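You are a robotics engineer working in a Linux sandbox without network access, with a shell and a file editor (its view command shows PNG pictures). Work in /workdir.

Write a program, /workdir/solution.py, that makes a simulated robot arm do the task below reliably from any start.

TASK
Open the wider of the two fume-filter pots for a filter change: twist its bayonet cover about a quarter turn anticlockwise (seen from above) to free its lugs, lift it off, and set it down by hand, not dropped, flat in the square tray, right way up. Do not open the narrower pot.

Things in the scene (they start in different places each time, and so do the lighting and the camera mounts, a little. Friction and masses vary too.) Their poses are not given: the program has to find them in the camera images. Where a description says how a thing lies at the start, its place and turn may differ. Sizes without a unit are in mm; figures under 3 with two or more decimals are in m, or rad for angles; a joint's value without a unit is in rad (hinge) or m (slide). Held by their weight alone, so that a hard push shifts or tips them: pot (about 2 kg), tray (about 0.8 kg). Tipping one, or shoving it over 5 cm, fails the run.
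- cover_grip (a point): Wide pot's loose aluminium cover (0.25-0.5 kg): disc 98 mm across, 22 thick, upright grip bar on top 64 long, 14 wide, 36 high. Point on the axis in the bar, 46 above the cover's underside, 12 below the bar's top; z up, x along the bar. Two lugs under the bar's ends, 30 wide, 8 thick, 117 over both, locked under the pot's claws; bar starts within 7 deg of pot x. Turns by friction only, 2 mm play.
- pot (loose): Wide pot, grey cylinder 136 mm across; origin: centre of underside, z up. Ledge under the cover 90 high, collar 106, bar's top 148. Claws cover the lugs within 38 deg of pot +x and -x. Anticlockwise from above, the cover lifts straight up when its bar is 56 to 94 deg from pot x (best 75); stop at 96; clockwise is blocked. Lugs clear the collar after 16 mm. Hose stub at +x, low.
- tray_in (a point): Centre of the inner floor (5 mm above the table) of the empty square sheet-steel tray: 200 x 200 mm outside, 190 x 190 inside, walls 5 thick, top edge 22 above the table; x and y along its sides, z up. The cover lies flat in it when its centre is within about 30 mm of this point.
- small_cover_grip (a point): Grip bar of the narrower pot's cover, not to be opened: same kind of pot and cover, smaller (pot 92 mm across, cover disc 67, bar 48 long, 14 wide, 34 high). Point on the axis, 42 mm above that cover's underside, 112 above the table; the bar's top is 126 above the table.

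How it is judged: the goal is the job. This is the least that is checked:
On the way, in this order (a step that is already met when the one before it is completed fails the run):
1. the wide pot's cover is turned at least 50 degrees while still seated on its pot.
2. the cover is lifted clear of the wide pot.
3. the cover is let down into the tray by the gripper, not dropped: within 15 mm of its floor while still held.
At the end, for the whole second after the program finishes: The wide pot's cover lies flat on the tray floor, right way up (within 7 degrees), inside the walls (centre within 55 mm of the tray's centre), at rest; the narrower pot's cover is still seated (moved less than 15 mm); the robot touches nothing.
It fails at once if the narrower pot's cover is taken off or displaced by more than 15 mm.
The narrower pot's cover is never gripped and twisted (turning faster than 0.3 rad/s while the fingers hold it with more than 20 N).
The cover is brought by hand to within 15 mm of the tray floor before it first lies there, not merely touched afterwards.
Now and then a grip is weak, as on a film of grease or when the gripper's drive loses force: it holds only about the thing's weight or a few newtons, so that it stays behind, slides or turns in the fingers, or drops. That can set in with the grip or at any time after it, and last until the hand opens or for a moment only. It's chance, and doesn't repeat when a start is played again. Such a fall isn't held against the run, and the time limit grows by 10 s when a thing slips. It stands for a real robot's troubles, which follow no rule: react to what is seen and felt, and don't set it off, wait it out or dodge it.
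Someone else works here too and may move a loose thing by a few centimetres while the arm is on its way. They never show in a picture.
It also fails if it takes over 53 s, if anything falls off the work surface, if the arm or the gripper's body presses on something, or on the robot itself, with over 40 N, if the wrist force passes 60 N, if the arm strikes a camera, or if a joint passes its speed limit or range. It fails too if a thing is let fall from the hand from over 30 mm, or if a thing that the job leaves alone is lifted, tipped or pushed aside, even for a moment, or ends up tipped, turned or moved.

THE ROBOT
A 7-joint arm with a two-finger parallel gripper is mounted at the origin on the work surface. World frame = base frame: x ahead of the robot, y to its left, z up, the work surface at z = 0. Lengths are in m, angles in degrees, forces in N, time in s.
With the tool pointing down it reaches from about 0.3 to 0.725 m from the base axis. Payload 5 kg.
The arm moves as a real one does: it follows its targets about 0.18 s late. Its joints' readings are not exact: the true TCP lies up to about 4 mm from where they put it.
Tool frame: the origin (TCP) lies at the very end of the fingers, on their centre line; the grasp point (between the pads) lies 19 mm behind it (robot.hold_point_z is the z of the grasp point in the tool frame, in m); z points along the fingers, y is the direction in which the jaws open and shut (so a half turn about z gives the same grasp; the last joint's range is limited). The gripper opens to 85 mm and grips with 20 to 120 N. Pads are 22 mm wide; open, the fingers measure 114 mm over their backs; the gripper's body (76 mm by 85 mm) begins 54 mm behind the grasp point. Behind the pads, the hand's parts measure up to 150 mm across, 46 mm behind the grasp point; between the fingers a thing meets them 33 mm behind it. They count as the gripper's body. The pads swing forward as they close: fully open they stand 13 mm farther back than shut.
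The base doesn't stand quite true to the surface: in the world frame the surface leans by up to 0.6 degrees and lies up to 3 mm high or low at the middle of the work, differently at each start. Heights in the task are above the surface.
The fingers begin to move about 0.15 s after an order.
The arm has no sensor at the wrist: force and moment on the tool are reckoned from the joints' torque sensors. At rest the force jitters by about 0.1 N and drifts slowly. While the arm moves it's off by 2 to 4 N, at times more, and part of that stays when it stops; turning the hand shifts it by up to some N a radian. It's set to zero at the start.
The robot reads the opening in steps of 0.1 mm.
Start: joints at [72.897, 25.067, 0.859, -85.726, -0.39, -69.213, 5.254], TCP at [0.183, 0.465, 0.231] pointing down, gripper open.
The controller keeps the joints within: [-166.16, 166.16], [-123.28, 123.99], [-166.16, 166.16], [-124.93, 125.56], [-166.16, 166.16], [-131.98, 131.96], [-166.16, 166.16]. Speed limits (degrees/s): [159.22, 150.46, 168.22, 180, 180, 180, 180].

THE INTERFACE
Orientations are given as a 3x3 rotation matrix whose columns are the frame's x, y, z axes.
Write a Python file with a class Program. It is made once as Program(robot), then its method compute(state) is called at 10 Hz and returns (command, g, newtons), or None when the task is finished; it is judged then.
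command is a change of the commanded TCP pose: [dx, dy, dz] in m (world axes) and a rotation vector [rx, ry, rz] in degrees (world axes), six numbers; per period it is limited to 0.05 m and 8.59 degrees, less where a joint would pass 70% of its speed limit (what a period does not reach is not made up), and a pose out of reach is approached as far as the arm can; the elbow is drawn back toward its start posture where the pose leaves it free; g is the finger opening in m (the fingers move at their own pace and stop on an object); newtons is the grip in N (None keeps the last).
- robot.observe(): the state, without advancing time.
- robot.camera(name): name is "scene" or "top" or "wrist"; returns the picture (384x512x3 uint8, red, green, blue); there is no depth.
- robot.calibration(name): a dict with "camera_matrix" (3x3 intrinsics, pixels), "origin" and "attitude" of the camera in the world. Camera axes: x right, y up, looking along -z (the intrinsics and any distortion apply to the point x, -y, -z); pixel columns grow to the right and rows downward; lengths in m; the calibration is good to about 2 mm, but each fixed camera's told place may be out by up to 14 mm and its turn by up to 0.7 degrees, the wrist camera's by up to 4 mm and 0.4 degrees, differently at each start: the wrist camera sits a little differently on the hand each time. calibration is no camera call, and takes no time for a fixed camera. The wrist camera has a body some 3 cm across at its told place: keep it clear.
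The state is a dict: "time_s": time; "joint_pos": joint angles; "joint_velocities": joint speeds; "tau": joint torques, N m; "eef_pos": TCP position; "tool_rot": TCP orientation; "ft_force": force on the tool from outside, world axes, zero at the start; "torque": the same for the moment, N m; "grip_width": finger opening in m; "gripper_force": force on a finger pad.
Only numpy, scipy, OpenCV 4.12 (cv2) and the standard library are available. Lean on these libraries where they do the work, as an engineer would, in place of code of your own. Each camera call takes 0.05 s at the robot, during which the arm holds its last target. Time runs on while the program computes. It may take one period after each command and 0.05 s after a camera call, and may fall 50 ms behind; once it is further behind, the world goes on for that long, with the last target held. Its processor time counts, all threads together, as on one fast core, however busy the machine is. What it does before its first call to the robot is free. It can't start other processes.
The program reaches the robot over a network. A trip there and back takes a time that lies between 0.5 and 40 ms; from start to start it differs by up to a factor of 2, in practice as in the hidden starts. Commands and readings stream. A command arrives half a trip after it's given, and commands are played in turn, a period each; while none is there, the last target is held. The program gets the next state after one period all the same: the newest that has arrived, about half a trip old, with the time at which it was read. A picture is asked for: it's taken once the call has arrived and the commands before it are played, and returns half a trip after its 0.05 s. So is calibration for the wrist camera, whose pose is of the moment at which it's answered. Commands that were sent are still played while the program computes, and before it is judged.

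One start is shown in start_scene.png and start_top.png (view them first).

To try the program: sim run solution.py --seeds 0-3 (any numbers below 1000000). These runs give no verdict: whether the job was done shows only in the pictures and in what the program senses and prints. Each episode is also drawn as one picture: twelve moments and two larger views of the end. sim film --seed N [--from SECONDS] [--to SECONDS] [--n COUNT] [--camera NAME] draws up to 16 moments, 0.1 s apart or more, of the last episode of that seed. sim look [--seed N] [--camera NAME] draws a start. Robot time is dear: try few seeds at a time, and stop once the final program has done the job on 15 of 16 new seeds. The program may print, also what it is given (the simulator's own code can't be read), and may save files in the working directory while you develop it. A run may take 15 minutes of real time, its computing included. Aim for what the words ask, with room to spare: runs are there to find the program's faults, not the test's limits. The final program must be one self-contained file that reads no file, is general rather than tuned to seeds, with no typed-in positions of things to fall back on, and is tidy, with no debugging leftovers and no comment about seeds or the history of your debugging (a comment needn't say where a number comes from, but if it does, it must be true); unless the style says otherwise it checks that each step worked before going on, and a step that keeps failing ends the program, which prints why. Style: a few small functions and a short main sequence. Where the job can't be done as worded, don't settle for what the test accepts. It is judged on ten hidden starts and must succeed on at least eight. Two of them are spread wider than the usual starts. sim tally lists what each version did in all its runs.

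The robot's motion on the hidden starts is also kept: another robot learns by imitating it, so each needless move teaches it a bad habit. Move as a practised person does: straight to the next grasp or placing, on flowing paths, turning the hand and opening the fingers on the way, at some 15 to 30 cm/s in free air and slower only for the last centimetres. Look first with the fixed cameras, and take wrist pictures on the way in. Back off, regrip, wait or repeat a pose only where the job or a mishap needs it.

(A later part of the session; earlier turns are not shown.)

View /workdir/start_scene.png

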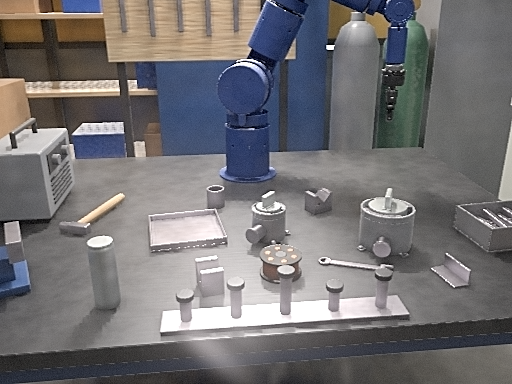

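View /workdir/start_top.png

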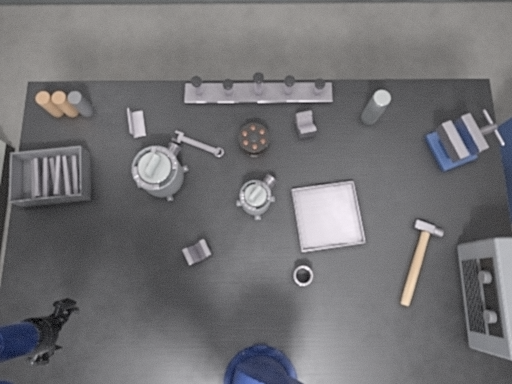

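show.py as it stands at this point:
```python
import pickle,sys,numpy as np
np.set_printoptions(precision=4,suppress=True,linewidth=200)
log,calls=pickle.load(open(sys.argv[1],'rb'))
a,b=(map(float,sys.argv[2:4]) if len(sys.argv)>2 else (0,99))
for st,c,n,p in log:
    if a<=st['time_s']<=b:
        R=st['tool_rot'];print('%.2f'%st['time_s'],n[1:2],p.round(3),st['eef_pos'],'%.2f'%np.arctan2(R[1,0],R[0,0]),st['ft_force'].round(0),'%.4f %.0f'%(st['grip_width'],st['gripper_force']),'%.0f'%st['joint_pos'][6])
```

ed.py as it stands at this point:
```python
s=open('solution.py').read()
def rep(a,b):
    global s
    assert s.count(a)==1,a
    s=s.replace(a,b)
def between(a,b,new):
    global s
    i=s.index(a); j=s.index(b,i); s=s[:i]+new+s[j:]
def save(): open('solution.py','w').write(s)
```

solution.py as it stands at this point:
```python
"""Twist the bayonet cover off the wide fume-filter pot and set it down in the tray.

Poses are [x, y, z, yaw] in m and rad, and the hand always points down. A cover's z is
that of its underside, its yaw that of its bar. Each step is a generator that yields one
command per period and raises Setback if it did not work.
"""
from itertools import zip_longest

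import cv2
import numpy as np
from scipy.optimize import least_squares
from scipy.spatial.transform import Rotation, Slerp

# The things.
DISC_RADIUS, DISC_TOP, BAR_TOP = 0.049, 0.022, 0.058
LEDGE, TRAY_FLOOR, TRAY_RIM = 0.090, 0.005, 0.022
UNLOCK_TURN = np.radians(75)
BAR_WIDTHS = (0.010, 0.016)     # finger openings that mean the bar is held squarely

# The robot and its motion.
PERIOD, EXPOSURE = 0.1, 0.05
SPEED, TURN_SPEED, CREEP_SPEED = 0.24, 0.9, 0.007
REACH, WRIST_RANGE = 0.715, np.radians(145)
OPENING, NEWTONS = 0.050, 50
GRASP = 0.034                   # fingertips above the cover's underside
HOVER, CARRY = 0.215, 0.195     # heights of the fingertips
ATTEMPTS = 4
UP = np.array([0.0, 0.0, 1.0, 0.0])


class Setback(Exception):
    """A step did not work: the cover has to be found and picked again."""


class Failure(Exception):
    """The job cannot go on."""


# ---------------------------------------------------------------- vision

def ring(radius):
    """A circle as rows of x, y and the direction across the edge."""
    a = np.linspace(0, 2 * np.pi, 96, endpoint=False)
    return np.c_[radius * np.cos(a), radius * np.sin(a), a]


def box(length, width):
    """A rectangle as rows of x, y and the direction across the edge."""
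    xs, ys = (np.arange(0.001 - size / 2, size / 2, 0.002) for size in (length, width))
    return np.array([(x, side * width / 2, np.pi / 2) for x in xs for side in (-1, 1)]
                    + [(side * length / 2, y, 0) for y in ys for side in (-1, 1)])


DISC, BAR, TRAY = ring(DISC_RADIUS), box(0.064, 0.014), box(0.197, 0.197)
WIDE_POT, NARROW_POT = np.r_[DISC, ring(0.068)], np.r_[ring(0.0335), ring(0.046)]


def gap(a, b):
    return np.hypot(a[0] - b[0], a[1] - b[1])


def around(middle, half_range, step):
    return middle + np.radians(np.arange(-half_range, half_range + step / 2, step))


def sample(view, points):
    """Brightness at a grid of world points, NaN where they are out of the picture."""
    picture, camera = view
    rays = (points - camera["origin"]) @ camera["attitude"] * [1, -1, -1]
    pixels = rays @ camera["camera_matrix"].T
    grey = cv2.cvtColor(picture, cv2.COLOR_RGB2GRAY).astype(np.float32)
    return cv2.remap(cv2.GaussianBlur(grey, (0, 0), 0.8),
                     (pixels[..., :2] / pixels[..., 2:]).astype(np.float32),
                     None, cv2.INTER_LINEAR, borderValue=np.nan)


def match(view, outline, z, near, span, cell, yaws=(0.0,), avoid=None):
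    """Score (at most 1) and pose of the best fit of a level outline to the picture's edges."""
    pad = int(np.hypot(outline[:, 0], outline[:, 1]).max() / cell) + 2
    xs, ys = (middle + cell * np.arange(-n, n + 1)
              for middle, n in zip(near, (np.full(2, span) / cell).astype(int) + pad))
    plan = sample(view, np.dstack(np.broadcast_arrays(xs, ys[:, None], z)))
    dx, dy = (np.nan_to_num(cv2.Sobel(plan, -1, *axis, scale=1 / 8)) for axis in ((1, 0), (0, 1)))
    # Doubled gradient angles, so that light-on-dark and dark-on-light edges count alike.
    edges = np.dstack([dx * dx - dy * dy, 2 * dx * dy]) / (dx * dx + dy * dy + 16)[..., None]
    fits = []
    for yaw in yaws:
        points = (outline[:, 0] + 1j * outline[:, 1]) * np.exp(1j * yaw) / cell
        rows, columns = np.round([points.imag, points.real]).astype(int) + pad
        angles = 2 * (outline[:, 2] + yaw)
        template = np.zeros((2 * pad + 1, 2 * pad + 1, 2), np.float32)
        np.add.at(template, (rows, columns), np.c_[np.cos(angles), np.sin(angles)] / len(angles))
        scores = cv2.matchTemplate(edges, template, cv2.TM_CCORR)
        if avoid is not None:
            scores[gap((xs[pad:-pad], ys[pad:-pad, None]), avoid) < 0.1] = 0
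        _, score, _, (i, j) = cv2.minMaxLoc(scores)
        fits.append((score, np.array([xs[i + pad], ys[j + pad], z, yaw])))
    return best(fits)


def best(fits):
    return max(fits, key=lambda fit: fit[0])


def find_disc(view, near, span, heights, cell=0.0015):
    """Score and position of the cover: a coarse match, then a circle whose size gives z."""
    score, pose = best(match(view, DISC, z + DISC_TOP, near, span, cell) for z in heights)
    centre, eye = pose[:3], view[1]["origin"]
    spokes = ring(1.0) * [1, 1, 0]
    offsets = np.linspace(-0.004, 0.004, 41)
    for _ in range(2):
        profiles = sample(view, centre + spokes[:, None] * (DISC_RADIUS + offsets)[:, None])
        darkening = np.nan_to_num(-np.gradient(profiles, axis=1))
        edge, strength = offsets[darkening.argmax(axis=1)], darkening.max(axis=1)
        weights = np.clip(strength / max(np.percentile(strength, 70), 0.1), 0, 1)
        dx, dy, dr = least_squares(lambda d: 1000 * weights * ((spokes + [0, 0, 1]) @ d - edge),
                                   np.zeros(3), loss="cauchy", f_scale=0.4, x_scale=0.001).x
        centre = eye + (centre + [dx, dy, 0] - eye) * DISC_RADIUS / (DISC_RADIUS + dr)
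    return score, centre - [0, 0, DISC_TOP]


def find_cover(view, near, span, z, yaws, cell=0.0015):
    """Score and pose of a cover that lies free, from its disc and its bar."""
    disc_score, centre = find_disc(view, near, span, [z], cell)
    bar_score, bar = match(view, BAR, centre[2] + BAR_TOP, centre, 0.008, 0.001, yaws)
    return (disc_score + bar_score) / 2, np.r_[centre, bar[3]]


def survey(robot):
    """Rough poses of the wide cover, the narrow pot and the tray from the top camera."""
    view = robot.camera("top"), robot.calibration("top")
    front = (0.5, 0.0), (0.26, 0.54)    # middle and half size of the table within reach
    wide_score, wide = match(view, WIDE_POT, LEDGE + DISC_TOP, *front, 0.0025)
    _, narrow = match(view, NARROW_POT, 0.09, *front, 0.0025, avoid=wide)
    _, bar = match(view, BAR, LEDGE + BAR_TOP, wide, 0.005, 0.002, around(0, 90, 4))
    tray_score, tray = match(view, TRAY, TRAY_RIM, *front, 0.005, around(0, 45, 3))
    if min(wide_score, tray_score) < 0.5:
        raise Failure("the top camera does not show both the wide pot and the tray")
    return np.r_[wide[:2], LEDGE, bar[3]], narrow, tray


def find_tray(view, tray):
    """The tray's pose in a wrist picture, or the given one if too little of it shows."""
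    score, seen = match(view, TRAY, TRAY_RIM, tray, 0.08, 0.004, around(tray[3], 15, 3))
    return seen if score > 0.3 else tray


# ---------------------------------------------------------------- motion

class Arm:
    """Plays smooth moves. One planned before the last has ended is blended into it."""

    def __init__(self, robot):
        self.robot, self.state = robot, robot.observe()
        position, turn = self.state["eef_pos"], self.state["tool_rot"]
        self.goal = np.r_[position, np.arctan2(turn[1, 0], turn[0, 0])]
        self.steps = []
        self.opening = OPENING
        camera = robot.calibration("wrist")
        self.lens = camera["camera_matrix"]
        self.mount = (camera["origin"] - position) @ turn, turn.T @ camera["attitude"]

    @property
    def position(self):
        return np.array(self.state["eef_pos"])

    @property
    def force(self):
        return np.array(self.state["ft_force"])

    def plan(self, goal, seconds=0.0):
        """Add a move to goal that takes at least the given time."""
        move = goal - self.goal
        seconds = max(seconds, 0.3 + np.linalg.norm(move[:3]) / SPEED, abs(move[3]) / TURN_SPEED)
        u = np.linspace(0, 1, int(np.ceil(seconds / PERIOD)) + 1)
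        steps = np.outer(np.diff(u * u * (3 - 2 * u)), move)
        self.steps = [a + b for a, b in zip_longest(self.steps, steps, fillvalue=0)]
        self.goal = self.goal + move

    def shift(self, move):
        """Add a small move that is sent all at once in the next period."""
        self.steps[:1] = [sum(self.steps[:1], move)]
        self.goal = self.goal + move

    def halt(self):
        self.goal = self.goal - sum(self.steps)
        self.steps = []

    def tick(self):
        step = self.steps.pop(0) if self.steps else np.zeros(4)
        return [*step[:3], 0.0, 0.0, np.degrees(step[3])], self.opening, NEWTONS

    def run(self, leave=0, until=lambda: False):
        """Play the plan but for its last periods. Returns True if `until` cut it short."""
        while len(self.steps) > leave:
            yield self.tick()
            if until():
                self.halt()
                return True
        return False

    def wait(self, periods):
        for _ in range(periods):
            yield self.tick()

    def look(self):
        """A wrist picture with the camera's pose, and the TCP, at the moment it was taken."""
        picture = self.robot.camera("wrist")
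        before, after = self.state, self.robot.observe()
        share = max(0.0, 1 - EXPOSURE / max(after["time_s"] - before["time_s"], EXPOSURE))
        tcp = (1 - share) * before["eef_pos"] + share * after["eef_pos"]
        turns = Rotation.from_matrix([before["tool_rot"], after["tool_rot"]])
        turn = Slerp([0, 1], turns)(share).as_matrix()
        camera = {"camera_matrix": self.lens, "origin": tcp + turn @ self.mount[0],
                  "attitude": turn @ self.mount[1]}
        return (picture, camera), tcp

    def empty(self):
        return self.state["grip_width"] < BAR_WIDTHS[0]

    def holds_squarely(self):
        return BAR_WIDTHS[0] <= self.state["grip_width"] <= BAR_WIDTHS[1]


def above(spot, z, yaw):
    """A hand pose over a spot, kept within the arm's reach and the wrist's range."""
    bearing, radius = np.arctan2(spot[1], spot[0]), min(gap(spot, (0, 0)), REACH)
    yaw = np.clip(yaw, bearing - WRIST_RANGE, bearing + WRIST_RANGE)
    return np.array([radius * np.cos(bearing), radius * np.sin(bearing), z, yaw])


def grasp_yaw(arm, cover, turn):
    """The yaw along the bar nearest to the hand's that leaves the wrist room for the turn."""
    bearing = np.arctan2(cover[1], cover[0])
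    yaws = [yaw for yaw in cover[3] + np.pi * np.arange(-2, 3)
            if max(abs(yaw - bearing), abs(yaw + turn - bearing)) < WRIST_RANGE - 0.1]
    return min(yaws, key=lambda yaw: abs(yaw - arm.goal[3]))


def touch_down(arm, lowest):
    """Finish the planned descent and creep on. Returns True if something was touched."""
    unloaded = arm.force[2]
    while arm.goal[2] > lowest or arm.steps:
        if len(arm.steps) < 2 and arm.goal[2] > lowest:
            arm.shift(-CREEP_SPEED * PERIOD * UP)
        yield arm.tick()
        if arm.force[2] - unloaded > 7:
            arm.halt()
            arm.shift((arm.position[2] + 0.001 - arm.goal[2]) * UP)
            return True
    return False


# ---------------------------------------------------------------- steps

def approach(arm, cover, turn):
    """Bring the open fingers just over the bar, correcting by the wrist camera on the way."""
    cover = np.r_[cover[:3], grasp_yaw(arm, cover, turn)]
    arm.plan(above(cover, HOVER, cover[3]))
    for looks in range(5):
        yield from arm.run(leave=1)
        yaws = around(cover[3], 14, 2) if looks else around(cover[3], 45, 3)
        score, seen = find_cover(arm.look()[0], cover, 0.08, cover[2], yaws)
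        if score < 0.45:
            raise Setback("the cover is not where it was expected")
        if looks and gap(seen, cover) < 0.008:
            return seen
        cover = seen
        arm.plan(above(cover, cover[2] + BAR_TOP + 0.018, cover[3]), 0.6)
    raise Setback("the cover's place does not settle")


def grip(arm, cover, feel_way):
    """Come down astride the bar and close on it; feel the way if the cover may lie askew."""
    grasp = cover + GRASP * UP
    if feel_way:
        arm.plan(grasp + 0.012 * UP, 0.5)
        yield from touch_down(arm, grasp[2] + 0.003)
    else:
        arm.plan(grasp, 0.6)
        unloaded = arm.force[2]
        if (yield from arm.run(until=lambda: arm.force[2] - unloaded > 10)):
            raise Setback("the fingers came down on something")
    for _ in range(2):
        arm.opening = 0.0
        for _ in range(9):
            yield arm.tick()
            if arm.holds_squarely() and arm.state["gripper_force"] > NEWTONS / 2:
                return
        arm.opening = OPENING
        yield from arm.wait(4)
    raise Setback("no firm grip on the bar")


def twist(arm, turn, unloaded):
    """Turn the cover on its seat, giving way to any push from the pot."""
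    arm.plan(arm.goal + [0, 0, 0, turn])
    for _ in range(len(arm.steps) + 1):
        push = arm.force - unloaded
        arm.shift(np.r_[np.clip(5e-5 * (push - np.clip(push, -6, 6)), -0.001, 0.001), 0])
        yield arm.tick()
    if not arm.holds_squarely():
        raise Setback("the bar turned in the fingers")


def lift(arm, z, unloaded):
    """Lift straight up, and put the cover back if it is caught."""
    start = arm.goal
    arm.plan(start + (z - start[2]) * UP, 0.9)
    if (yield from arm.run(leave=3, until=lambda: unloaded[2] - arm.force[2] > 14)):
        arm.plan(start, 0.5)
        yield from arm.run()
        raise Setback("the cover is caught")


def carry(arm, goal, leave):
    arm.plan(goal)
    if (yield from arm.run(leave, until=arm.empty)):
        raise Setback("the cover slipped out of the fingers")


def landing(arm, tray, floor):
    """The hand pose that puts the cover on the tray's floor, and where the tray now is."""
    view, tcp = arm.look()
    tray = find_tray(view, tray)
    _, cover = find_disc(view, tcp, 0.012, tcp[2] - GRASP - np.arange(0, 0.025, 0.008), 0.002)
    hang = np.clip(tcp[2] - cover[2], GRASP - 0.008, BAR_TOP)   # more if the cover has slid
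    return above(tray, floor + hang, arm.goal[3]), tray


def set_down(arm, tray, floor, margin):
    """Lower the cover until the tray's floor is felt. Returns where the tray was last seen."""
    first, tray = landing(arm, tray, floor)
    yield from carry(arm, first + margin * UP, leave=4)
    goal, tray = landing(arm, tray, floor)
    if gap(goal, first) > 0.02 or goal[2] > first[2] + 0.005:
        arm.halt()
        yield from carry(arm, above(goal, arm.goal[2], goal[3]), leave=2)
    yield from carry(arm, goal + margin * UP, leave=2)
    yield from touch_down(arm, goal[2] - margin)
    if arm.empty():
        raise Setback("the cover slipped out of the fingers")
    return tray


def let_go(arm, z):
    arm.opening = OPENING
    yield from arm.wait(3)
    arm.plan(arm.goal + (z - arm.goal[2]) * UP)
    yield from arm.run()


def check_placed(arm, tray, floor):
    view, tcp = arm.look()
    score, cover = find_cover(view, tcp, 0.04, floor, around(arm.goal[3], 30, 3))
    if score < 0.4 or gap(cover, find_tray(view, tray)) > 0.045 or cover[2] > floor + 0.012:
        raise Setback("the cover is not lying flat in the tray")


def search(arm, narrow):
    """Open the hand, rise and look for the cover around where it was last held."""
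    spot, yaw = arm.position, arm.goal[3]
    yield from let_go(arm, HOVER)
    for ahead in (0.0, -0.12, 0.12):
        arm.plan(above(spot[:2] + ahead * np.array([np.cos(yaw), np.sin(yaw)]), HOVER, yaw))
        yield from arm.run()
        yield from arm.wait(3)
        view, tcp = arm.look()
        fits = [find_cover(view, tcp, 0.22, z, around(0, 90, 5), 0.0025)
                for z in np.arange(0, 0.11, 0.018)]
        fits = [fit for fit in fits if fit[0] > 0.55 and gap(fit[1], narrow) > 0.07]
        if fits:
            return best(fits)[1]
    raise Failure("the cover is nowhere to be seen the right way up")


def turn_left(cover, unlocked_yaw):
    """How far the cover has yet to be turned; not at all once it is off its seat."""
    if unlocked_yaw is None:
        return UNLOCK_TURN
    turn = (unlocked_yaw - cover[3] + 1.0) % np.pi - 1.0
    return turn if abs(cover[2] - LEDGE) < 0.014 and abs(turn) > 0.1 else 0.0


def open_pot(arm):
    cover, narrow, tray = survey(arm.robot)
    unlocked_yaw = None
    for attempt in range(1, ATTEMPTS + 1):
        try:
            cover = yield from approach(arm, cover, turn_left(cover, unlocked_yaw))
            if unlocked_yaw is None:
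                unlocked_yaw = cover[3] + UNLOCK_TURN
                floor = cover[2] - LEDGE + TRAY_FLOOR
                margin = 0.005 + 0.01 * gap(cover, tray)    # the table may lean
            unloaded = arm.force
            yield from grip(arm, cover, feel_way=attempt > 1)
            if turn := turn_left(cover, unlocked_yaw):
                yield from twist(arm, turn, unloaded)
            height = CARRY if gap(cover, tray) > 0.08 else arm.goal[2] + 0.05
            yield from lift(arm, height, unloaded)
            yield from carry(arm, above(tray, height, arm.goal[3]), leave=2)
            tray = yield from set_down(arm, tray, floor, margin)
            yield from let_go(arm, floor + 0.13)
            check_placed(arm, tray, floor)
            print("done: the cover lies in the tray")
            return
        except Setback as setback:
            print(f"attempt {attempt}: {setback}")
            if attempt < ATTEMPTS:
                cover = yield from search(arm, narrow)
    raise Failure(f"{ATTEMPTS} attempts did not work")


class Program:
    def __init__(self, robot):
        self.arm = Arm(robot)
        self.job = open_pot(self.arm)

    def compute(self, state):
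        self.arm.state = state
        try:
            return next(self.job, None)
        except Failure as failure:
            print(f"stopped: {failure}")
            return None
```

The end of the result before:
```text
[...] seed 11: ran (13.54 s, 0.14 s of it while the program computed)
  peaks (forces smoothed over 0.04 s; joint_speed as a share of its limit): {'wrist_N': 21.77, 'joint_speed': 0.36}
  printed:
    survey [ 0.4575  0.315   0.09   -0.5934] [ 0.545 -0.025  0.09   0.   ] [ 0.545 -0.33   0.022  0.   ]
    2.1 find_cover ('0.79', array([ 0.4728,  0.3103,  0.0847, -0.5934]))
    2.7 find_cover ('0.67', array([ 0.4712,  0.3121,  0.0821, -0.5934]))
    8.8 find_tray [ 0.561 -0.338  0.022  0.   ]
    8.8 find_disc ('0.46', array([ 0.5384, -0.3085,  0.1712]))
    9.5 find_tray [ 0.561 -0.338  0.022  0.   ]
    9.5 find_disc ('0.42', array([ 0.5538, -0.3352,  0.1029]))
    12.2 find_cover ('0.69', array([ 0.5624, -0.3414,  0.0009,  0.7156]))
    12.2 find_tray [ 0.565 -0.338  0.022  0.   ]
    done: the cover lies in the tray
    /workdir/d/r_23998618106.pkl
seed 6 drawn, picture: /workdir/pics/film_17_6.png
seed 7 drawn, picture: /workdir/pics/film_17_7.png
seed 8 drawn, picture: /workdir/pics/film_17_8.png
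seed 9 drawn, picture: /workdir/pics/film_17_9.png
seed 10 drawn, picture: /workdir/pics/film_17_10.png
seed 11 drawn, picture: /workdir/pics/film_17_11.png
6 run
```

```bash
cd /workdir; python3 show.py d/r_23975090441.pkl 8.8 12.2; echo; python3 show.py d/r_23973132896.pkl 7.8 11.4; python3 - <<'E'
import pickle,glob,numpy as np
for f in sorted(glob.glob('d/r_*')):
    log,calls=pickle.load(open(f,'rb'))
    F=np.array([l[0]['ft_force'] for l in log]); ph=[l[2][1] if len(l[2])>1 else '' for l in log]
    print(f,{p:round(max(np.linalg.norm(F[i]) for i in range(len(ph)) if ph[i]==p)) for p in dict.fromkeys(ph)})
E
```

```text
8.84 ['carry'] [ 0.54  -0.343  0.195  1.71 ] [ 0.5344 -0.3125  0.2005] 1.70 [ 2.  2. -3.] 0.0132 49 -121
8.94 ['set_down'] [ 0.54  -0.348  0.191  1.71 ] [ 0.5352 -0.3268  0.2004] 1.70 [ 2.  1. -3.] 0.0132 49 -122
9.10 ['set_down'] [ 0.54  -0.349  0.18   1.71 ] [ 0.5365 -0.3422  0.1995] 1.70 [ 4. -1. -3.] 0.0132 49 -123
9.20 ['set_down'] [ 0.541 -0.347  0.164  1.71 ] [ 0.5387 -0.3453  0.1962] 1.71 [ 3. -1. -3.] 0.0132 49 -123
9.30 ['set_down'] [ 0.541 -0.346  0.144  1.71 ] [ 0.5384 -0.346   0.1892] 1.71 [ 0.  3. -3.] 0.0132 49 -123
9.40 ['set_down'] [ 0.542 -0.344  0.122  1.71 ] [ 0.5429 -0.348   0.1782] 1.71 [ 3.  0. -2.] 0.0132 49 -123
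9.50 ['set_down'] [ 0.543 -0.342  0.101  1.71 ] [ 0.5431 -0.3464  0.1605] 1.71 [ 1.  2. -3.] 0.0132 49 -123
9.60 ['set_down'] [ 0.544 -0.339  0.081  1.71 ] [ 0.5437 -0.3447  0.1405] 1.71 [ 4.  1. -3.] 0.0132 49 -123
9.77 ['set_down'] [ 0.548 -0.333  0.065  1.71 ] [ 0.5426 -0.3419  0.1087] 1.71 [ 2.  0. -3.] 0.0132 49 -123
9.87 ['set_down'] [ 0.551 -0.328  0.054  1.71 ] [ 0.5447 -0.3406  0.0951] 1.71 [ 2.  1. -3.] 0.0132 49 -123
9.97 ['set_down'] [ 0.552 -0.326  0.049  1.71 ] [ 0.5472 -0.3368  0.0799] 1.71 [ 2.  0. -4.] 0.0132 49 -122
10.07 ['set_down'] [ 0.552 -0.326  0.048  1.71 ] [ 0.5492 -0.3318  0.065 ] 1.71 [ 1.  1. -3.] 0.0132 49 -122
10.17 ['set_down'] [ 0.552 -0.326  0.048  1.71 ] [ 0.5507 -0.3271  0.0544] 1.71 [ 2.  0. -4.] 0.0132 49 -121
10.27 ['set_down'] [ 0.552 -0.326  0.047  1.71 ] [ 0.5518 -0.3251  0.05  ] 1.71 [ 2.  0. -3.] 0.0132 49 -121
10.37 ['set_down'] [ 0.552 -0.326  0.046  1.71 ] [ 0.5526 -0.3254  0.0494] 1.71 [ 2. -0. -3.] 0.0132 49 -121
10.47 ['set_down'] [ 0.552 -0.326  0.046  1.71 ] [ 0.5529 -0.3257  0.0492] 1.71 [ 2. -0. -3.] 0.0132 49 -121
10.57 ['set_down'] [ 0.552 -0.326  0.045  1.71 ] [ 0.5529 -0.3259  0.0488] 1.71 [ 2. -0. -2.] 0.0132 49 -121
10.67 ['set_down'] [ 0.552 -0.326  0.044  1.71 ] [ 0.5526 -0.3258  0.0477] 1.71 [ 2.  0. -2.] 0.0132 49 -121
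10.77 ['set_down'] [ 0.552 -0.326  0.044  1.71 ] [ 0.5522 -0.3257  0.0463] 1.71 [ 3. -0. -3.] 0.0132 49 -121
10.87 ['set_down'] [ 0.552 -0.326  0.043  1.71 ] [ 0.552  -0.3257  0.0453] 1.71 [ 3. -1. -3.] 0.0132 49 -121
10.97 ['set_down'] [ 0.552 -0.326  0.042  1.71 ] [ 0.552  -0.3258  0.0446] 1.71 [ 3. -1. -3.] 0.0132 49 -121
11.07 ['set_down'] [ 0.552 -0.326  0.041  1.71 ] [ 0.5519 -0.3259  0.0441] 1.71 [ 3. -0. -2.] 0.0132 49 -121
11.17 ['set_down'] [ 0.552 -0.326  0.041  1.71 ] [ 0.5519 -0.326   0.0434] 1.71 [ 3.  0. -3.] 0.0132 49 -121
11.27 ['set_down'] [ 0.552 -0.326  0.04   1.71 ] [ 0.5518 -0.326   0.0427] 1.71 [ 3.  1. -3.] 0.0132 49 -121
11.37 ['set_down'] [ 0.552 -0.326  0.039  1.71 ] [ 0.5517 -0.3261  0.042 ] 1.71 [ 3.  1. -3.] 0.0132 49 -120
11.47 ['set_down'] [ 0.552 -0.326  0.039  1.71 ] [ 0.5517 -0.3262  0.0413] 1.71 [ 3.  1. -4.] 0.0132 49 -120
11.57 ['set_down'] [ 0.552 -0.326  0.038  1.71 ] [ 0.5516 -0.3262  0.0407] 1.71 [ 3.  0. -4.] 0.0132 49 -120
11.67 ['set_down'] [ 0.552 -0.326  0.037  1.71 ] [ 0.5516 -0.3262  0.0399] 1.71 [ 3.  0. -4.] 0.0132 49 -120
11.77 ['set_down'] [ 0.552 -0.326  0.037  1.71 ] [ 0.552  -0.3259  0.0391] 1.71 [ 2.  0. -3.] 0.0132 49 -120
11.87 ['let_go'] [ 0.552 -0.326  0.039  1.71 ] [ 0.5522 -0.3258  0.0385] 1.71 [3. 1. 8.] 0.0132 50 -120
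11.97 ['let_go'] [ 0.552 -0.326  0.039  1.71 ] [ 0.5523 -0.3261  0.0385] 1.71 [ 2.  2. 11.] 0.0132 51 -120
12.07 ['let_go'] [ 0.552 -0.326  0.039  1.71 ] [ 0.5522 -0.3262  0.0384] 1.71 [ 2. -0. -0.] 0.0179 0 -120
12.17 ['let_go'] [ 0.552 -0.326  0.045  1.71 ] [ 0.5521 -0.3264  0.0384] 1.71 [ 2. -1. -0.] 0.0326 0 -120

7.82 ['carry'] [0.663 0.236 0.195 1.78 ] [0.6317 0.1888 0.2037] 1.78 [-1.  1. -5.] 0.0132 49 -75
7.92 ['set_down'] [0.669 0.244 0.191 1.78 ] [0.6452 0.2073 0.2036] 1.78 [-1.  0. -5.] 0.0132 49 -74
8.08 ['set_down'] [0.671 0.246 0.179 1.78 ] [0.6615 0.2319 0.2014] 1.78 [ 0. -0. -5.] 0.0132 49 -73
8.18 ['set_down'] [0.671 0.246 0.162 1.78 ] [0.6654 0.238  0.199 ] 1.78 [-2.  1. -3.] 0.0132 49 -73
8.28 ['set_down'] [0.671 0.245 0.142 1.78 ] [0.6705 0.2434 0.1943] 1.78 [ 0.  1. -3.] 0.0132 49 -73
8.38 ['set_down'] [0.672 0.244 0.12  1.78 ] [0.671  0.2462 0.1815] 1.78 [-1.  1. -3.] 0.0132 49 -72
8.48 ['set_down'] [0.672 0.244 0.097 1.78 ] [0.6722 0.2491 0.1638] 1.79 [ 0. -1. -4.] 0.0132 49 -72
8.58 ['set_down'] [0.669 0.243 0.097 1.78 ] [0.6719 0.249  0.1442] 1.79 [-1.  2. -3.] 0.0132 49 -72
8.75 ['set_down'] [0.663 0.242 0.097 1.78 ] [0.6711 0.2461 0.112 ] 1.79 [ 0. -0. -4.] 0.0132 49 -72
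8.85 ['set_down'] [0.656 0.24  0.097 1.78 ] [0.6699 0.2465 0.1025] 1.79 [ 0.  2. -4.] 0.0132 49 -72
8.95 ['set_down'] [0.65  0.239 0.093 1.78 ] [0.6661 0.2458 0.0954] 1.78 [ 0.  2. -5.] 0.0132 49 -72
9.05 ['set_down'] [0.648 0.238 0.084 1.78 ] [0.6596 0.2424 0.0915] 1.78 [ 0.  0. -6.] 0.0132 49 -72
9.15 ['set_down'] [0.648 0.238 0.071 1.78 ] [0.6547 0.2389 0.0914] 1.78 [-0.  1. -3.] 0.0132 49 -72
9.25 ['set_down'] [0.648 0.238 0.058 1.78 ] [0.6514 0.2368 0.0888] 1.78 [-0.  0. -2.] 0.0132 49 -72
9.35 ['set_down'] [0.648 0.238 0.048 1.78 ] [0.6502 0.2371 0.0823] 1.78 [-1.  2. -4.] 0.0132 49 -72
9.45 ['set_down'] [0.648 0.238 0.044 1.78 ] [0.651  0.2385 0.0746] 1.78 [ 0.  1. -3.] 0.0132 49 -72
9.55 ['set_down'] [0.648 0.238 0.043 1.78 ] [0.65   0.2389 0.0618] 1.78 [ 0. -0. -4.] 0.0132 49 -72
9.65 ['set_down'] [0.648 0.238 0.042 1.78 ] [0.6479 0.2383 0.0497] 1.78 [-1.  0. -5.] 0.0132 49 -72
9.75 ['set_down'] [0.648 0.238 0.042 1.78 ] [0.6471 0.238  0.0438] 1.78 [-2.  1. -4.] 0.0132 49 -72
9.85 ['set_down'] [0.648 0.238 0.041 1.78 ] [0.6479 0.2382 0.0432] 1.78 [-1.  1. -3.] 0.0132 49 -72
9.95 ['set_down'] [0.648 0.238 0.04  1.78 ] [0.6483 0.2384 0.0432] 1.78 [-1.  1. -3.] 0.0132 49 -72
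10.05 ['set_down'] [0.648 0.238 0.04  1.78 ] [0.6486 0.2385 0.0433] 1.78 [-2.  1. -4.] 0.0132 49 -72
10.15 ['set_down'] [0.648 0.238 0.039 1.78 ] [0.6486 0.2385 0.0427] 1.78 [-2.  0. -3.] 0.0132 49 -72
10.25 ['set_down'] [0.648 0.238 0.038 1.78 ] [0.6483 0.2384 0.0412] 1.78 [-1.  1. -3.] 0.0132 49 -72
10.35 ['set_down'] [0.648 0.238 0.038 1.78 ] [0.648  0.2383 0.0399] 1.78 [-1.  1. -4.] 0.0132 49 -72
10.45 ['set_down'] [0.648 0.238 0.037 1.78 ] [0.6479 0.2382 0.0391] 1.78 [-1.  1. -4.] 0.0132 49 -72
10.55 ['set_down'] [0.648 0.238 0.036 1.78 ] [0.6479 0.2382 0.0384] 1.78 [-1.  1. -4.] 0.0132 49 -72
10.65 ['set_down'] [0.648 0.238 0.035 1.78 ] [0.6478 0.2382 0.0378] 1.78 [-1.  1. -4.] 0.0132 49 -72
10.75 ['set_down'] [0.648 0.238 0.035 1.78 ] [0.6478 0.2382 0.037 ] 1.78 [-1.  1. -4.] 0.0132 49 -72
10.85 ['set_down'] [0.648 0.238 0.034 1.78 ] [0.6477 0.2382 0.0363] 1.78 [-1.  1. -3.] 0.0132 49 -72
10.95 ['let_go'] [0.648 0.238 0.037 1.78 ] [0.6477 0.2382 0.0356] 1.78 [-0.  2.  3.] 0.0132 50 -72
11.05 ['let_go'] [0.648 0.238 0.037 1.78 ] [0.6478 0.2382 0.0355] 1.78 [-0.  3. 13.] 0.0132 51 -72
11.15 ['let_go'] [0.648 0.238 0.037 1.78 ] [0.6476 0.2381 0.0353] 1.78 [-2.  1. -2.] 0.0168 0 -72
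11.25 ['let_go'] [0.648 0.238 0.041 1.78 ] [0.6474 0.2382 0.0353] 1.78 [-1.  1. -0.] 0.0315 0 -72
11.35 ['let_go'] [0.648 0.238 0.052 1.78 ] [0.6473 0.2382 0.0353] 1.78 [-1.  1. -0.] 0.0464 0 -72
d/r_23784998785.pkl {'approach': 4, 'grip': 4, 'twist': 22, 'lift': 8, 'carry': 8, 'set_down': 8, 'let_go': 50, '': 2}
d/r_23874914308.pkl {'approach': 6, 'grip': 15, 'twist': 20, 'lift': 7, 'carry': 5, 'set_down': 6, 'let_go': 22, '': 3}
d/r_23877127041.pkl {'approach': 5, 'grip': 9, 'twist': 21, 'lift': 5, 'carry': 5, 'set_down': 5, 'let_go': 17, '': 2}
d/r_23879063266.pkl {'approach': 3, 'grip': 4, 'twist': 24, 'lift': 7, 'carry': 6, 'set_down': 6, 'let_go': 31, '': 1}
d/r_23879837038.pkl {'approach': 4, 'grip': 3, 'twist': 27, 'lift': 8, 'carry': 8, 'set_down': 8, 'let_go': 13, '': 3}
d/r_23970441246.pkl {'approach': 3, 'grip': 4, 'twist': 23, 'lift': 3, 'carry': 4, 'set_down': 4, 'let_go': 16, '': 2}
d/r_23972554108.pkl {'approach': 5, 'grip': 6, 'twist': 28, 'lift': 5, 'carry': 4, 'set_down': 5, 'let_go': 18, '': 2}
d/r_23973132896.pkl {'approach': 4, 'grip': 4, 'twist': 44, 'lift': 6, 'carry': 6, 'set_down': 6, 'let_go': 13, '': 2}
d/r_23975090441.pkl {'approach': 6, 'grip': 5, 'twist': 47, 'lift': 7, 'carry': 6, 'set_down': 5, 'let_go': 12, '': 2}
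d/r_23996535223.pkl {'approach': 3, 'grip': 3, 'twist': 13, 'lift': 7, 'carry': 5, 'set_down': 6, 'let_go': 17, '': 1}
d/r_23998618106.pkl {'approach': 4, 'grip': 4, 'twist': 14, 'lift': 7, 'carry': 6, 'set_down': 5, 'let_go': 15, '': 2}
```

```bash
cd /workdir; python3 show.py d/r_23975090441.pkl 2.4 5.6; echo; python3 show.py d/r_23973132896.pkl 3.3 5.5; echo;  python3 show.py d/r_23972554108.pkl 3.9 5.8
```

```text
2.48 ['grip'] [0.502 0.349 0.163 0.434] [0.503  0.3471 0.1897] 0.41 [-1.  4.  1.] 0.0500 0 15
2.64 ['grip'] [0.502 0.349 0.155 0.427] [0.5013 0.3483 0.1733] 0.43 [-2.  2. -1.] 0.0500 0 14
2.74 ['grip'] [0.502 0.349 0.145 0.419] [0.5022 0.3492 0.1682] 0.43 [-2.  2.  0.] 0.0500 0 14
2.84 ['grip'] [0.502 0.349 0.135 0.41 ] [0.5027 0.3496 0.1623] 0.43 [-1.  2.  1.] 0.0500 0 14
2.94 ['grip'] [0.501 0.349 0.127 0.404] [0.5025 0.3496 0.1538] 0.43 [-1.  2.  0.] 0.0500 0 15
3.04 ['grip'] [0.501 0.349 0.124 0.401] [0.502  0.3494 0.1434] 0.42 [-0.  3. -0.] 0.0500 0 15
3.14 ['grip'] [0.501 0.349 0.124 0.401] [0.5014 0.3491 0.1336] 0.41 [-1.  4.  0.] 0.0500 0 16
3.24 ['grip'] [0.501 0.349 0.124 0.401] [0.501  0.3489 0.127 ] 0.41 [-0.  4.  0.] 0.0500 0 16
3.34 ['grip'] [0.501 0.349 0.124 0.401] [0.5011 0.3491 0.1246] 0.40 [-0.  3.  0.] 0.0453 0 16
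3.44 ['grip'] [0.501 0.349 0.124 0.401] [0.5013 0.3494 0.1238] 0.40 [-1.  3.  0.] 0.0305 0 16
3.54 ['grip'] [0.501 0.349 0.124 0.401] [0.5012 0.3493 0.123 ] 0.40 [-1.  3.  0.] 0.0155 0 16
3.64 ['twist'] [0.501 0.349 0.125 0.418] [0.5017 0.3493 0.123 ] 0.40 [-8.  2. 37.] 0.0132 54 17
3.74 ['twist'] [0.501 0.349 0.126 0.465] [0.5022 0.3493 0.123 ] 0.40 [-8.  2. 47.] 0.0132 55 17
3.84 ['twist'] [0.501 0.349 0.127 0.538] [0.5024 0.3493 0.123 ] 0.41 [-3.  4. 32.] 0.0132 53 17
3.94 ['twist'] [0.501 0.349 0.128 0.631] [0.5023 0.349  0.123 ] 0.44 [ 0.  5. 19.] 0.0132 51 15
4.04 ['twist'] [0.501 0.349 0.128 0.741] [0.5019 0.3489 0.123 ] 0.49 [-1.  3.  8.] 0.0132 50 13
4.14 ['twist'] [0.501 0.349 0.128 0.862] [0.5014 0.3489 0.123 ] 0.56 [-1.  3.  2.] 0.0132 49 9
4.24 ['twist'] [0.501 0.349 0.128 0.991] [0.5009 0.3488 0.123 ] 0.66 [-1.  3. -1.] 0.0132 49 4
4.34 ['twist'] [0.501 0.349 0.128 1.121] [0.5005 0.3485 0.123 ] 0.77 [ 1.  3. -0.] 0.0132 49 -2
4.44 ['twist'] [0.501 0.349 0.128 1.25 ] [0.5002 0.3483 0.1231] 0.89 [ 1.  2. -1.] 0.0132 49 -8
4.54 ['twist'] [0.501 0.349 0.128 1.371] [0.4998 0.3481 0.1231] 1.02 [-0.  1. -0.] 0.0132 49 -14
4.64 ['twist'] [0.501 0.349 0.128 1.481] [0.5    0.3485 0.123 ] 1.15 [-0.  1. -1.] 0.0132 49 -21
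4.74 ['twist'] [0.501 0.349 0.128 1.574] [0.4999 0.3486 0.123 ] 1.27 [ 1.  2. -2.] 0.0132 49 -27
4.84 ['twist'] [0.501 0.349 0.128 1.647] [0.5001 0.3486 0.123 ] 1.39 [ 4.  2. -5.] 0.0132 49 -33
4.94 ['twist'] [0.501 0.349 0.128 1.694] [0.5003 0.3485 0.1231] 1.49 [ 4.  0. -2.] 0.0132 49 -39
5.04 ['twist'] [0.501 0.349 0.128 1.71 ] [0.5005 0.3485 0.1232] 1.58 [ 5.  0. -3.] 0.0132 49 -43
5.14 ['twist'] [0.501 0.349 0.128 1.71 ] [0.5006 0.3486 0.1233] 1.64 [ 6. -1. -3.] 0.0132 49 -47
5.24 ['lift'] [0.501 0.349 0.13  1.71 ] [0.5007 0.3486 0.1233] 1.68 [ 6. -0. -2.] 0.0132 49 -49
5.34 ['lift'] [0.501 0.349 0.136 1.71 ] [0.5007 0.3486 0.1234] 1.70 [ 5. -1. -4.] 0.0132 49 -50
5.44 ['lift'] [0.501 0.349 0.145 1.71 ] [0.5008 0.349  0.1249] 1.71 [ 5. -2. -3.] 0.0132 49 -51
5.54 ['lift'] [0.501 0.349 0.156 1.71 ] [0.5008 0.3491 0.129 ] 1.71 [ 3.  1. -5.] 0.0132 49 -51

3.42 ['grip'] [0.506 0.024 0.154 0.445] [0.5058 0.0257 0.1722] 0.43 [-1. -2. -2.] 0.0500 0 -21
3.52 ['grip'] [0.506 0.024 0.143 0.454] [0.5065 0.0248 0.1671] 0.43 [ 0. -2. -1.] 0.0500 0 -22
3.62 ['grip'] [0.506 0.024 0.133 0.462] [0.5069 0.0244 0.161 ] 0.44 [-0. -1.  0.] 0.0500 0 -22
3.72 ['grip'] [0.506 0.024 0.126 0.469] [0.5066 0.0245 0.1526] 0.45 [-1. -2. -0.] 0.0500 0 -22
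3.82 ['grip'] [0.506 0.024 0.123 0.471] [0.5061 0.0246 0.1424] 0.46 [-0. -2. -3.] 0.0500 0 -23
3.92 ['grip'] [0.506 0.024 0.123 0.471] [0.5055 0.0245 0.1327] 0.46 [-0. -3. -2.] 0.0500 0 -23
4.02 ['grip'] [0.506 0.024 0.123 0.471] [0.505  0.0243 0.1259] 0.47 [-0.  1. -1.] 0.0500 0 -23
4.12 ['grip'] [0.506 0.024 0.123 0.471] [0.5051 0.0242 0.1233] 0.47 [-0.  1. -3.] 0.0465 0 -23
4.22 ['grip'] [0.506 0.024 0.123 0.471] [0.5055 0.0242 0.1225] 0.47 [-1.  1. -2.] 0.0318 0 -23
4.32 ['grip'] [0.506 0.024 0.123 0.471] [0.5054 0.0242 0.1218] 0.47 [ 0.  0. -2.] 0.0168 0 -23
4.42 ['twist'] [0.506 0.024 0.124 0.488] [0.5057 0.024  0.1217] 0.47 [-8.  5. 43.] 0.0132 54 -23
4.52 ['twist'] [0.506 0.024 0.125 0.535] [0.5061 0.0238 0.1217] 0.47 [-8.  3. 39.] 0.0132 53 -23
4.62 ['twist'] [0.506 0.024 0.126 0.607] [0.5061 0.0237 0.1217] 0.48 [-2.  3. 28.] 0.0132 52 -23
4.72 ['twist'] [0.506 0.024 0.126 0.701] [0.5058 0.0235 0.1218] 0.51 [-0. -1. 13.] 0.0132 49 -24
4.82 ['twist'] [0.506 0.024 0.126 0.811] [0.5052 0.0236 0.1218] 0.56 [-1. -1.  0.] 0.0132 49 -26
4.92 ['twist'] [0.506 0.024 0.126 0.932] [0.5047 0.0239 0.122 ] 0.63 [-1. -1. -2.] 0.0132 49 -30
5.02 ['twist'] [0.506 0.024 0.126 1.06 ] [0.5042 0.0241 0.1222] 0.72 [-1. -1. -3.] 0.0132 49 -35
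5.12 ['twist'] [0.506 0.024 0.126 1.191] [0.5037 0.0241 0.1223] 0.83 [-1. -1. -4.] 0.0132 49 -40
5.22 ['twist'] [0.506 0.024 0.126 1.319] [0.504  0.0242 0.1223] 0.95 [-1. -0. -4.] 0.0132 49 -46
5.32 ['twist'] [0.506 0.024 0.126 1.441] [0.504  0.0242 0.1224] 1.08 [-0. -1. -4.] 0.0132 49 -52
5.42 ['twist'] [0.506 0.024 0.126 1.551] [0.504  0.0243 0.1224] 1.21 [ 1. -0. -4.] 0.0132 49 -59

3.92 ['grip'] [ 0.655  0.054  0.149 -0.209] [0.6553 0.0546 0.1713] -0.20 [ 1. -2. -1.] 0.0500 0 20
4.03 ['grip'] [ 0.655  0.054  0.139 -0.209] [0.656  0.0546 0.1654] -0.21 [ 1. -2.  0.] 0.0500 0 20
4.12 ['grip'] [ 0.655  0.054  0.131 -0.209] [0.6559 0.0548 0.1571] -0.21 [ 1. -3.  0.] 0.0500 0 21
4.22 ['grip'] [ 0.655  0.054  0.128 -0.209] [0.6555 0.0548 0.147 ] -0.21 [ 2. -4.  0.] 0.0500 0 21
4.33 ['grip'] [ 0.655  0.054  0.128 -0.209] [0.655  0.0546 0.1374] -0.21 [ 1. -4.  0.] 0.0500 0 21
4.42 ['grip'] [ 0.655  0.054  0.128 -0.209] [0.6546 0.0546 0.1309] -0.21 [ 1. -4. -0.] 0.0500 0 21
4.53 ['grip'] [ 0.655  0.054  0.128 -0.209] [0.6548 0.0546 0.1284] -0.21 [ 1. -5. -0.] 0.0453 0 21
4.62 ['grip'] [ 0.655  0.054  0.128 -0.209] [0.655  0.0547 0.1271] -0.21 [ 1. -5. -0.] 0.0305 0 21
4.72 ['grip'] [ 0.655  0.054  0.128 -0.209] [0.6548 0.0548 0.126 ] -0.21 [ 1. -6.  0.] 0.0155 0 21
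4.83 ['twist'] [ 0.655  0.054  0.129 -0.193] [0.6552 0.0547 0.1259] -0.21 [-6. -2. 26.] 0.0132 51 22
4.92 ['twist'] [ 0.655  0.054  0.13  -0.146] [0.6553 0.0547 0.1259] -0.21 [-4. -1. 27.] 0.0132 52 22
5.03 ['twist'] [ 0.655  0.054  0.13  -0.073] [0.6553 0.0546 0.1259] -0.20 [ 1. -2. 16.] 0.0132 50 22
5.12 ['twist'] [0.655 0.054 0.13  0.02 ] [0.6551 0.0543 0.1259] -0.17 [ 0. -4. 10.] 0.0132 49 20
5.22 ['twist'] [0.655 0.054 0.13  0.13 ] [0.6547 0.0541 0.1259] -0.12 [-0. -4.  5.] 0.0132 48 18
5.33 ['twist'] [0.655 0.054 0.13  0.251] [0.6543 0.0542 0.1259] -0.05 [-0. -3.  3.] 0.0132 48 14
5.42 ['twist'] [0.655 0.054 0.13  0.38 ] [0.6539 0.0542 0.1259] 0.05 [ 1. -2.  2.] 0.0132 49 9
5.53 ['twist'] [0.655 0.054 0.13  0.51 ] [0.654  0.0542 0.1259] 0.16 [ 1. -3.  1.] 0.0132 48 3
5.62 ['twist'] [0.655 0.054 0.13  0.639] [0.6539 0.0543 0.1258] 0.28 [ 2. -3.  0.] 0.0132 49 -3
5.72 ['twist'] [0.655 0.054 0.13  0.76 ] [0.6539 0.0544 0.1258] 0.41 [ 1. -1. -0.] 0.0132 48 -10
```

```bash
cd /workdir; python3 - <<'E'
from ed import *
rep("""    for _ in range(2):
        arm.opening = 0.0
""","""    arm.shift(0.003 * UP)   # stops the arm's last sinking, which would press on the clamped bar
    for _ in range(2):
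        arm.opening = 0.0
""")
rep("    grasp = cover + GRASP * UP\n","    grasp = cover + (GRASP - 0.002) * UP\n")
save()
E
cat > f1.py <<'E'
def fault(s,st,names,c):
    if 'grip' in names or 'twist' in names or 'lift' in names: print(names[1],'%.4f %.4f'%((s.arm.goal-sum(s.arm.steps))[2],st['eef_pos'][2]),st['ft_force'].round(0),st['grip_width'])
    return None if 'carry' in names else c
E
cat solution.py wrap.py f1.py > dev.py; sim run dev.py --seeds 8-9
```

```text
seed 8: ran (7.19 s, 0.2 s of it while the program computed)
  peaks (forces smoothed over 0.04 s; joint_speed as a share of its limit): {'wrist_N': 14.15, 'joint_speed': 0.36}
  printed:
    survey [0.505  0.3425 0.09   0.384 ] [0.4775 0.     0.09   0.    ] [ 0.54   -0.35    0.022  -0.1047]
    2.0 find_cover ('0.82', array([0.5021, 0.349 , 0.0903, 0.4363]))
    2.5 find_cover ('0.71', array([0.5014, 0.3492, 0.0901, 0.4014]))
    grip 0.1631 0.1896 [-1.  3.  1.] 0.050038
    grip 0.1549 0.1732 [-2.  2.  0.] 0.050038
    grip 0.1442 0.1680 [-1.  2.  1.] 0.050038
    grip 0.1336 0.1619 [-1.  3. -0.] 0.050038
    grip 0.1254 0.1531 [-0.  3.  0.] 0.050038
    grip 0.1221 0.1423 [-2.  4.  1.] 0.050038
    grip 0.1251 0.1321 [-1.  4.  1.] 0.050038
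    grip 0.1251 0.1253 [-0.  3. -0.] 0.050038
    grip 0.1251 0.1235 [-1.  3. -0.] 0.045339
    grip 0.1251 0.1232 [-1.  3. -0.] 0.03048
    grip 0.1251 0.1225 [-1.  3. -0.] 0.015493999999999999
    twist 0.1251 0.1226 [0. 4. 1.] 0.013208
    twist 0.1251 0.1226 [0. 4. 1.] 0.013208
    twist 0.1251 0.1226 [-1.  3. -4.] 0.013208
    twist 0.1251 0.1233 [ 0.  3. -4.] 0.013208
    twist 0.1251 0.1242 [-2.  3. -4.] 0.013208
    twist 0.1251 0.1243 [-2.  3. -5.] 0.013208
    twist 0.1251 0.1241 [ 0.  4. -4.] 0.013208
    twist 0.1251 0.1241 [-1.  3. -3.] 0.013208
    twist 0.1251 0.1241 [ 0.  1. -4.] 0.013208
    twist 0.1251 0.1242 [-1.  2. -3.] 0.013208
    twist 0.1251 0.1242 [ 0.  1. -3.] 0.013208
    twist 0.1251 0.1243 [ 0.  2. -4.] 0.013208
    twist 0.1251 0.1243 [ 3.  0. -4.] 0.013208
    twist 0.1251 0.1244 [ 2.  1. -3.] 0.013208
    twist 0.1251 0.1245 [ 4. -1. -2.] 0.013208
    twist 0.1251 0.1245 [ 5. -1. -3.] 0.013208
    lift 0.1275 0.1246 [ 5. -1. -3.] 0.013208
    lift 0.1340 0.1246 [ 5. -2. -3.] 0.013208
    lift 0.1433 0.1246 [ 6. -2. -3.] 0.013208
    lift 0.1543 0.1274 [ 4.  1. -6.] 0.013208
    lift 0.1659 0.1357 [ 3.  0. -5.] 0.013208
    lift 0.1769 0.1467 [ 3. -0. -4.] 0.013208
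    /workdir/d/r_24071845425.pkl
seed 9: ran (7.97 s, 0.15 s of it while the program computed)
  peaks (forces smoothed over 0.04 s; joint_speed as a share of its limit): {'wrist_N': 9.22, 'joint_speed': 0.36}
  printed:
    survey [0.5125 0.0325 0.09   0.384 ] [ 0.62   -0.2575  0.09    0.    ] [ 0.68    0.25    0.022  -0.2094]
    2.7 find_cover ('0.78', array([0.5059, 0.0239, 0.0882, 0.4363]))
    3.3 find_cover ('0.69', array([0.5056, 0.024 , 0.0885, 0.4712]))
    grip 0.1610 0.1888 [-2. -1. -2.] 0.050038
    grip 0.1529 0.1721 [-1. -2. -2.] 0.050038
    grip 0.1423 0.1669 [ 0. -2. -1.] 0.050038
    grip 0.1318 0.1606 [-1. -1. -1.] 0.050038
    grip 0.1237 0.1518 [-1. -2. -1.] 0.050038
    grip 0.1205 0.1412 [ 0. -3. -2.] 0.050038
    grip 0.1235 0.1310 [-1. -2. -1.] 0.050038
    grip 0.1235 0.1240 [-1.  2. -1.] 0.050038
    grip 0.1235 0.1219 [-0.  1. -3.] 0.046481999999999996
    grip 0.1235 0.1216 [-1.  0. -2.] 0.03175
    grip 0.1235 0.1210 [-1.  1. -1.] 0.016764
    twist 0.1235 0.1212 [-1.  1. -4.] 0.013208
    twist 0.1235 0.1217 [-1.  1. -4.] 0.013208
    twist 0.1235 0.1226 [-2. -0. -4.] 0.013208
    twist 0.1235 0.1234 [-1. -2. -6.] 0.013208
    twist 0.1235 0.1234 [-1. -1. -7.] 0.013208
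    twist 0.1235 0.1233 [-1. -2. -5.] 0.013208
    twist 0.1235 0.1233 [-2. -1. -7.] 0.013208
    twist 0.1235 0.1233 [-1. -2. -8.] 0.013208
    twist 0.1235 0.1233 [-0. -1. -8.] 0.013208
    twist 0.1234 0.1233 [-0. -1. -9.] 0.013208
    twist 0.1234 0.1233 [ 1. -1. -9.] 0.013208
    twist 0.1234 0.1233 [ 0. -2. -8.] 0.013208
    twist 0.1234 0.1235 [-0. -0. -4.] 0.013208
    twist 0.1234 0.1236 [ 1.  0. -5.] 0.013208
    twist 0.1234 0.1237 [-2.  0. -5.] 0.013208
    twist 0.1234 0.1237 [-1.  1. -5.] 0.013208
    lift 0.1258 0.1237 [-1.  2. -5.] 0.013208
    lift 0.1324 0.1237 [-1.  1. -4.] 0.013208
    lift 0.1419 0.1237 [-0.  1. -5.] 0.013208
    lift 0.1532 0.1257 [-1.  0. -6.] 0.013208
    lift 0.1651 0.1334 [ 0.  1. -6.] 0.013208
    lift 0.1764 0.1443 [-0.  1. -5.] 0.013208
    /workdir/d/r_24071740817.pkl
seed 8 drawn, picture: /workdir/pics/film_19_8.png
seed 9 drawn, picture: /workdir/pics/film_19_9.png
2 run
```

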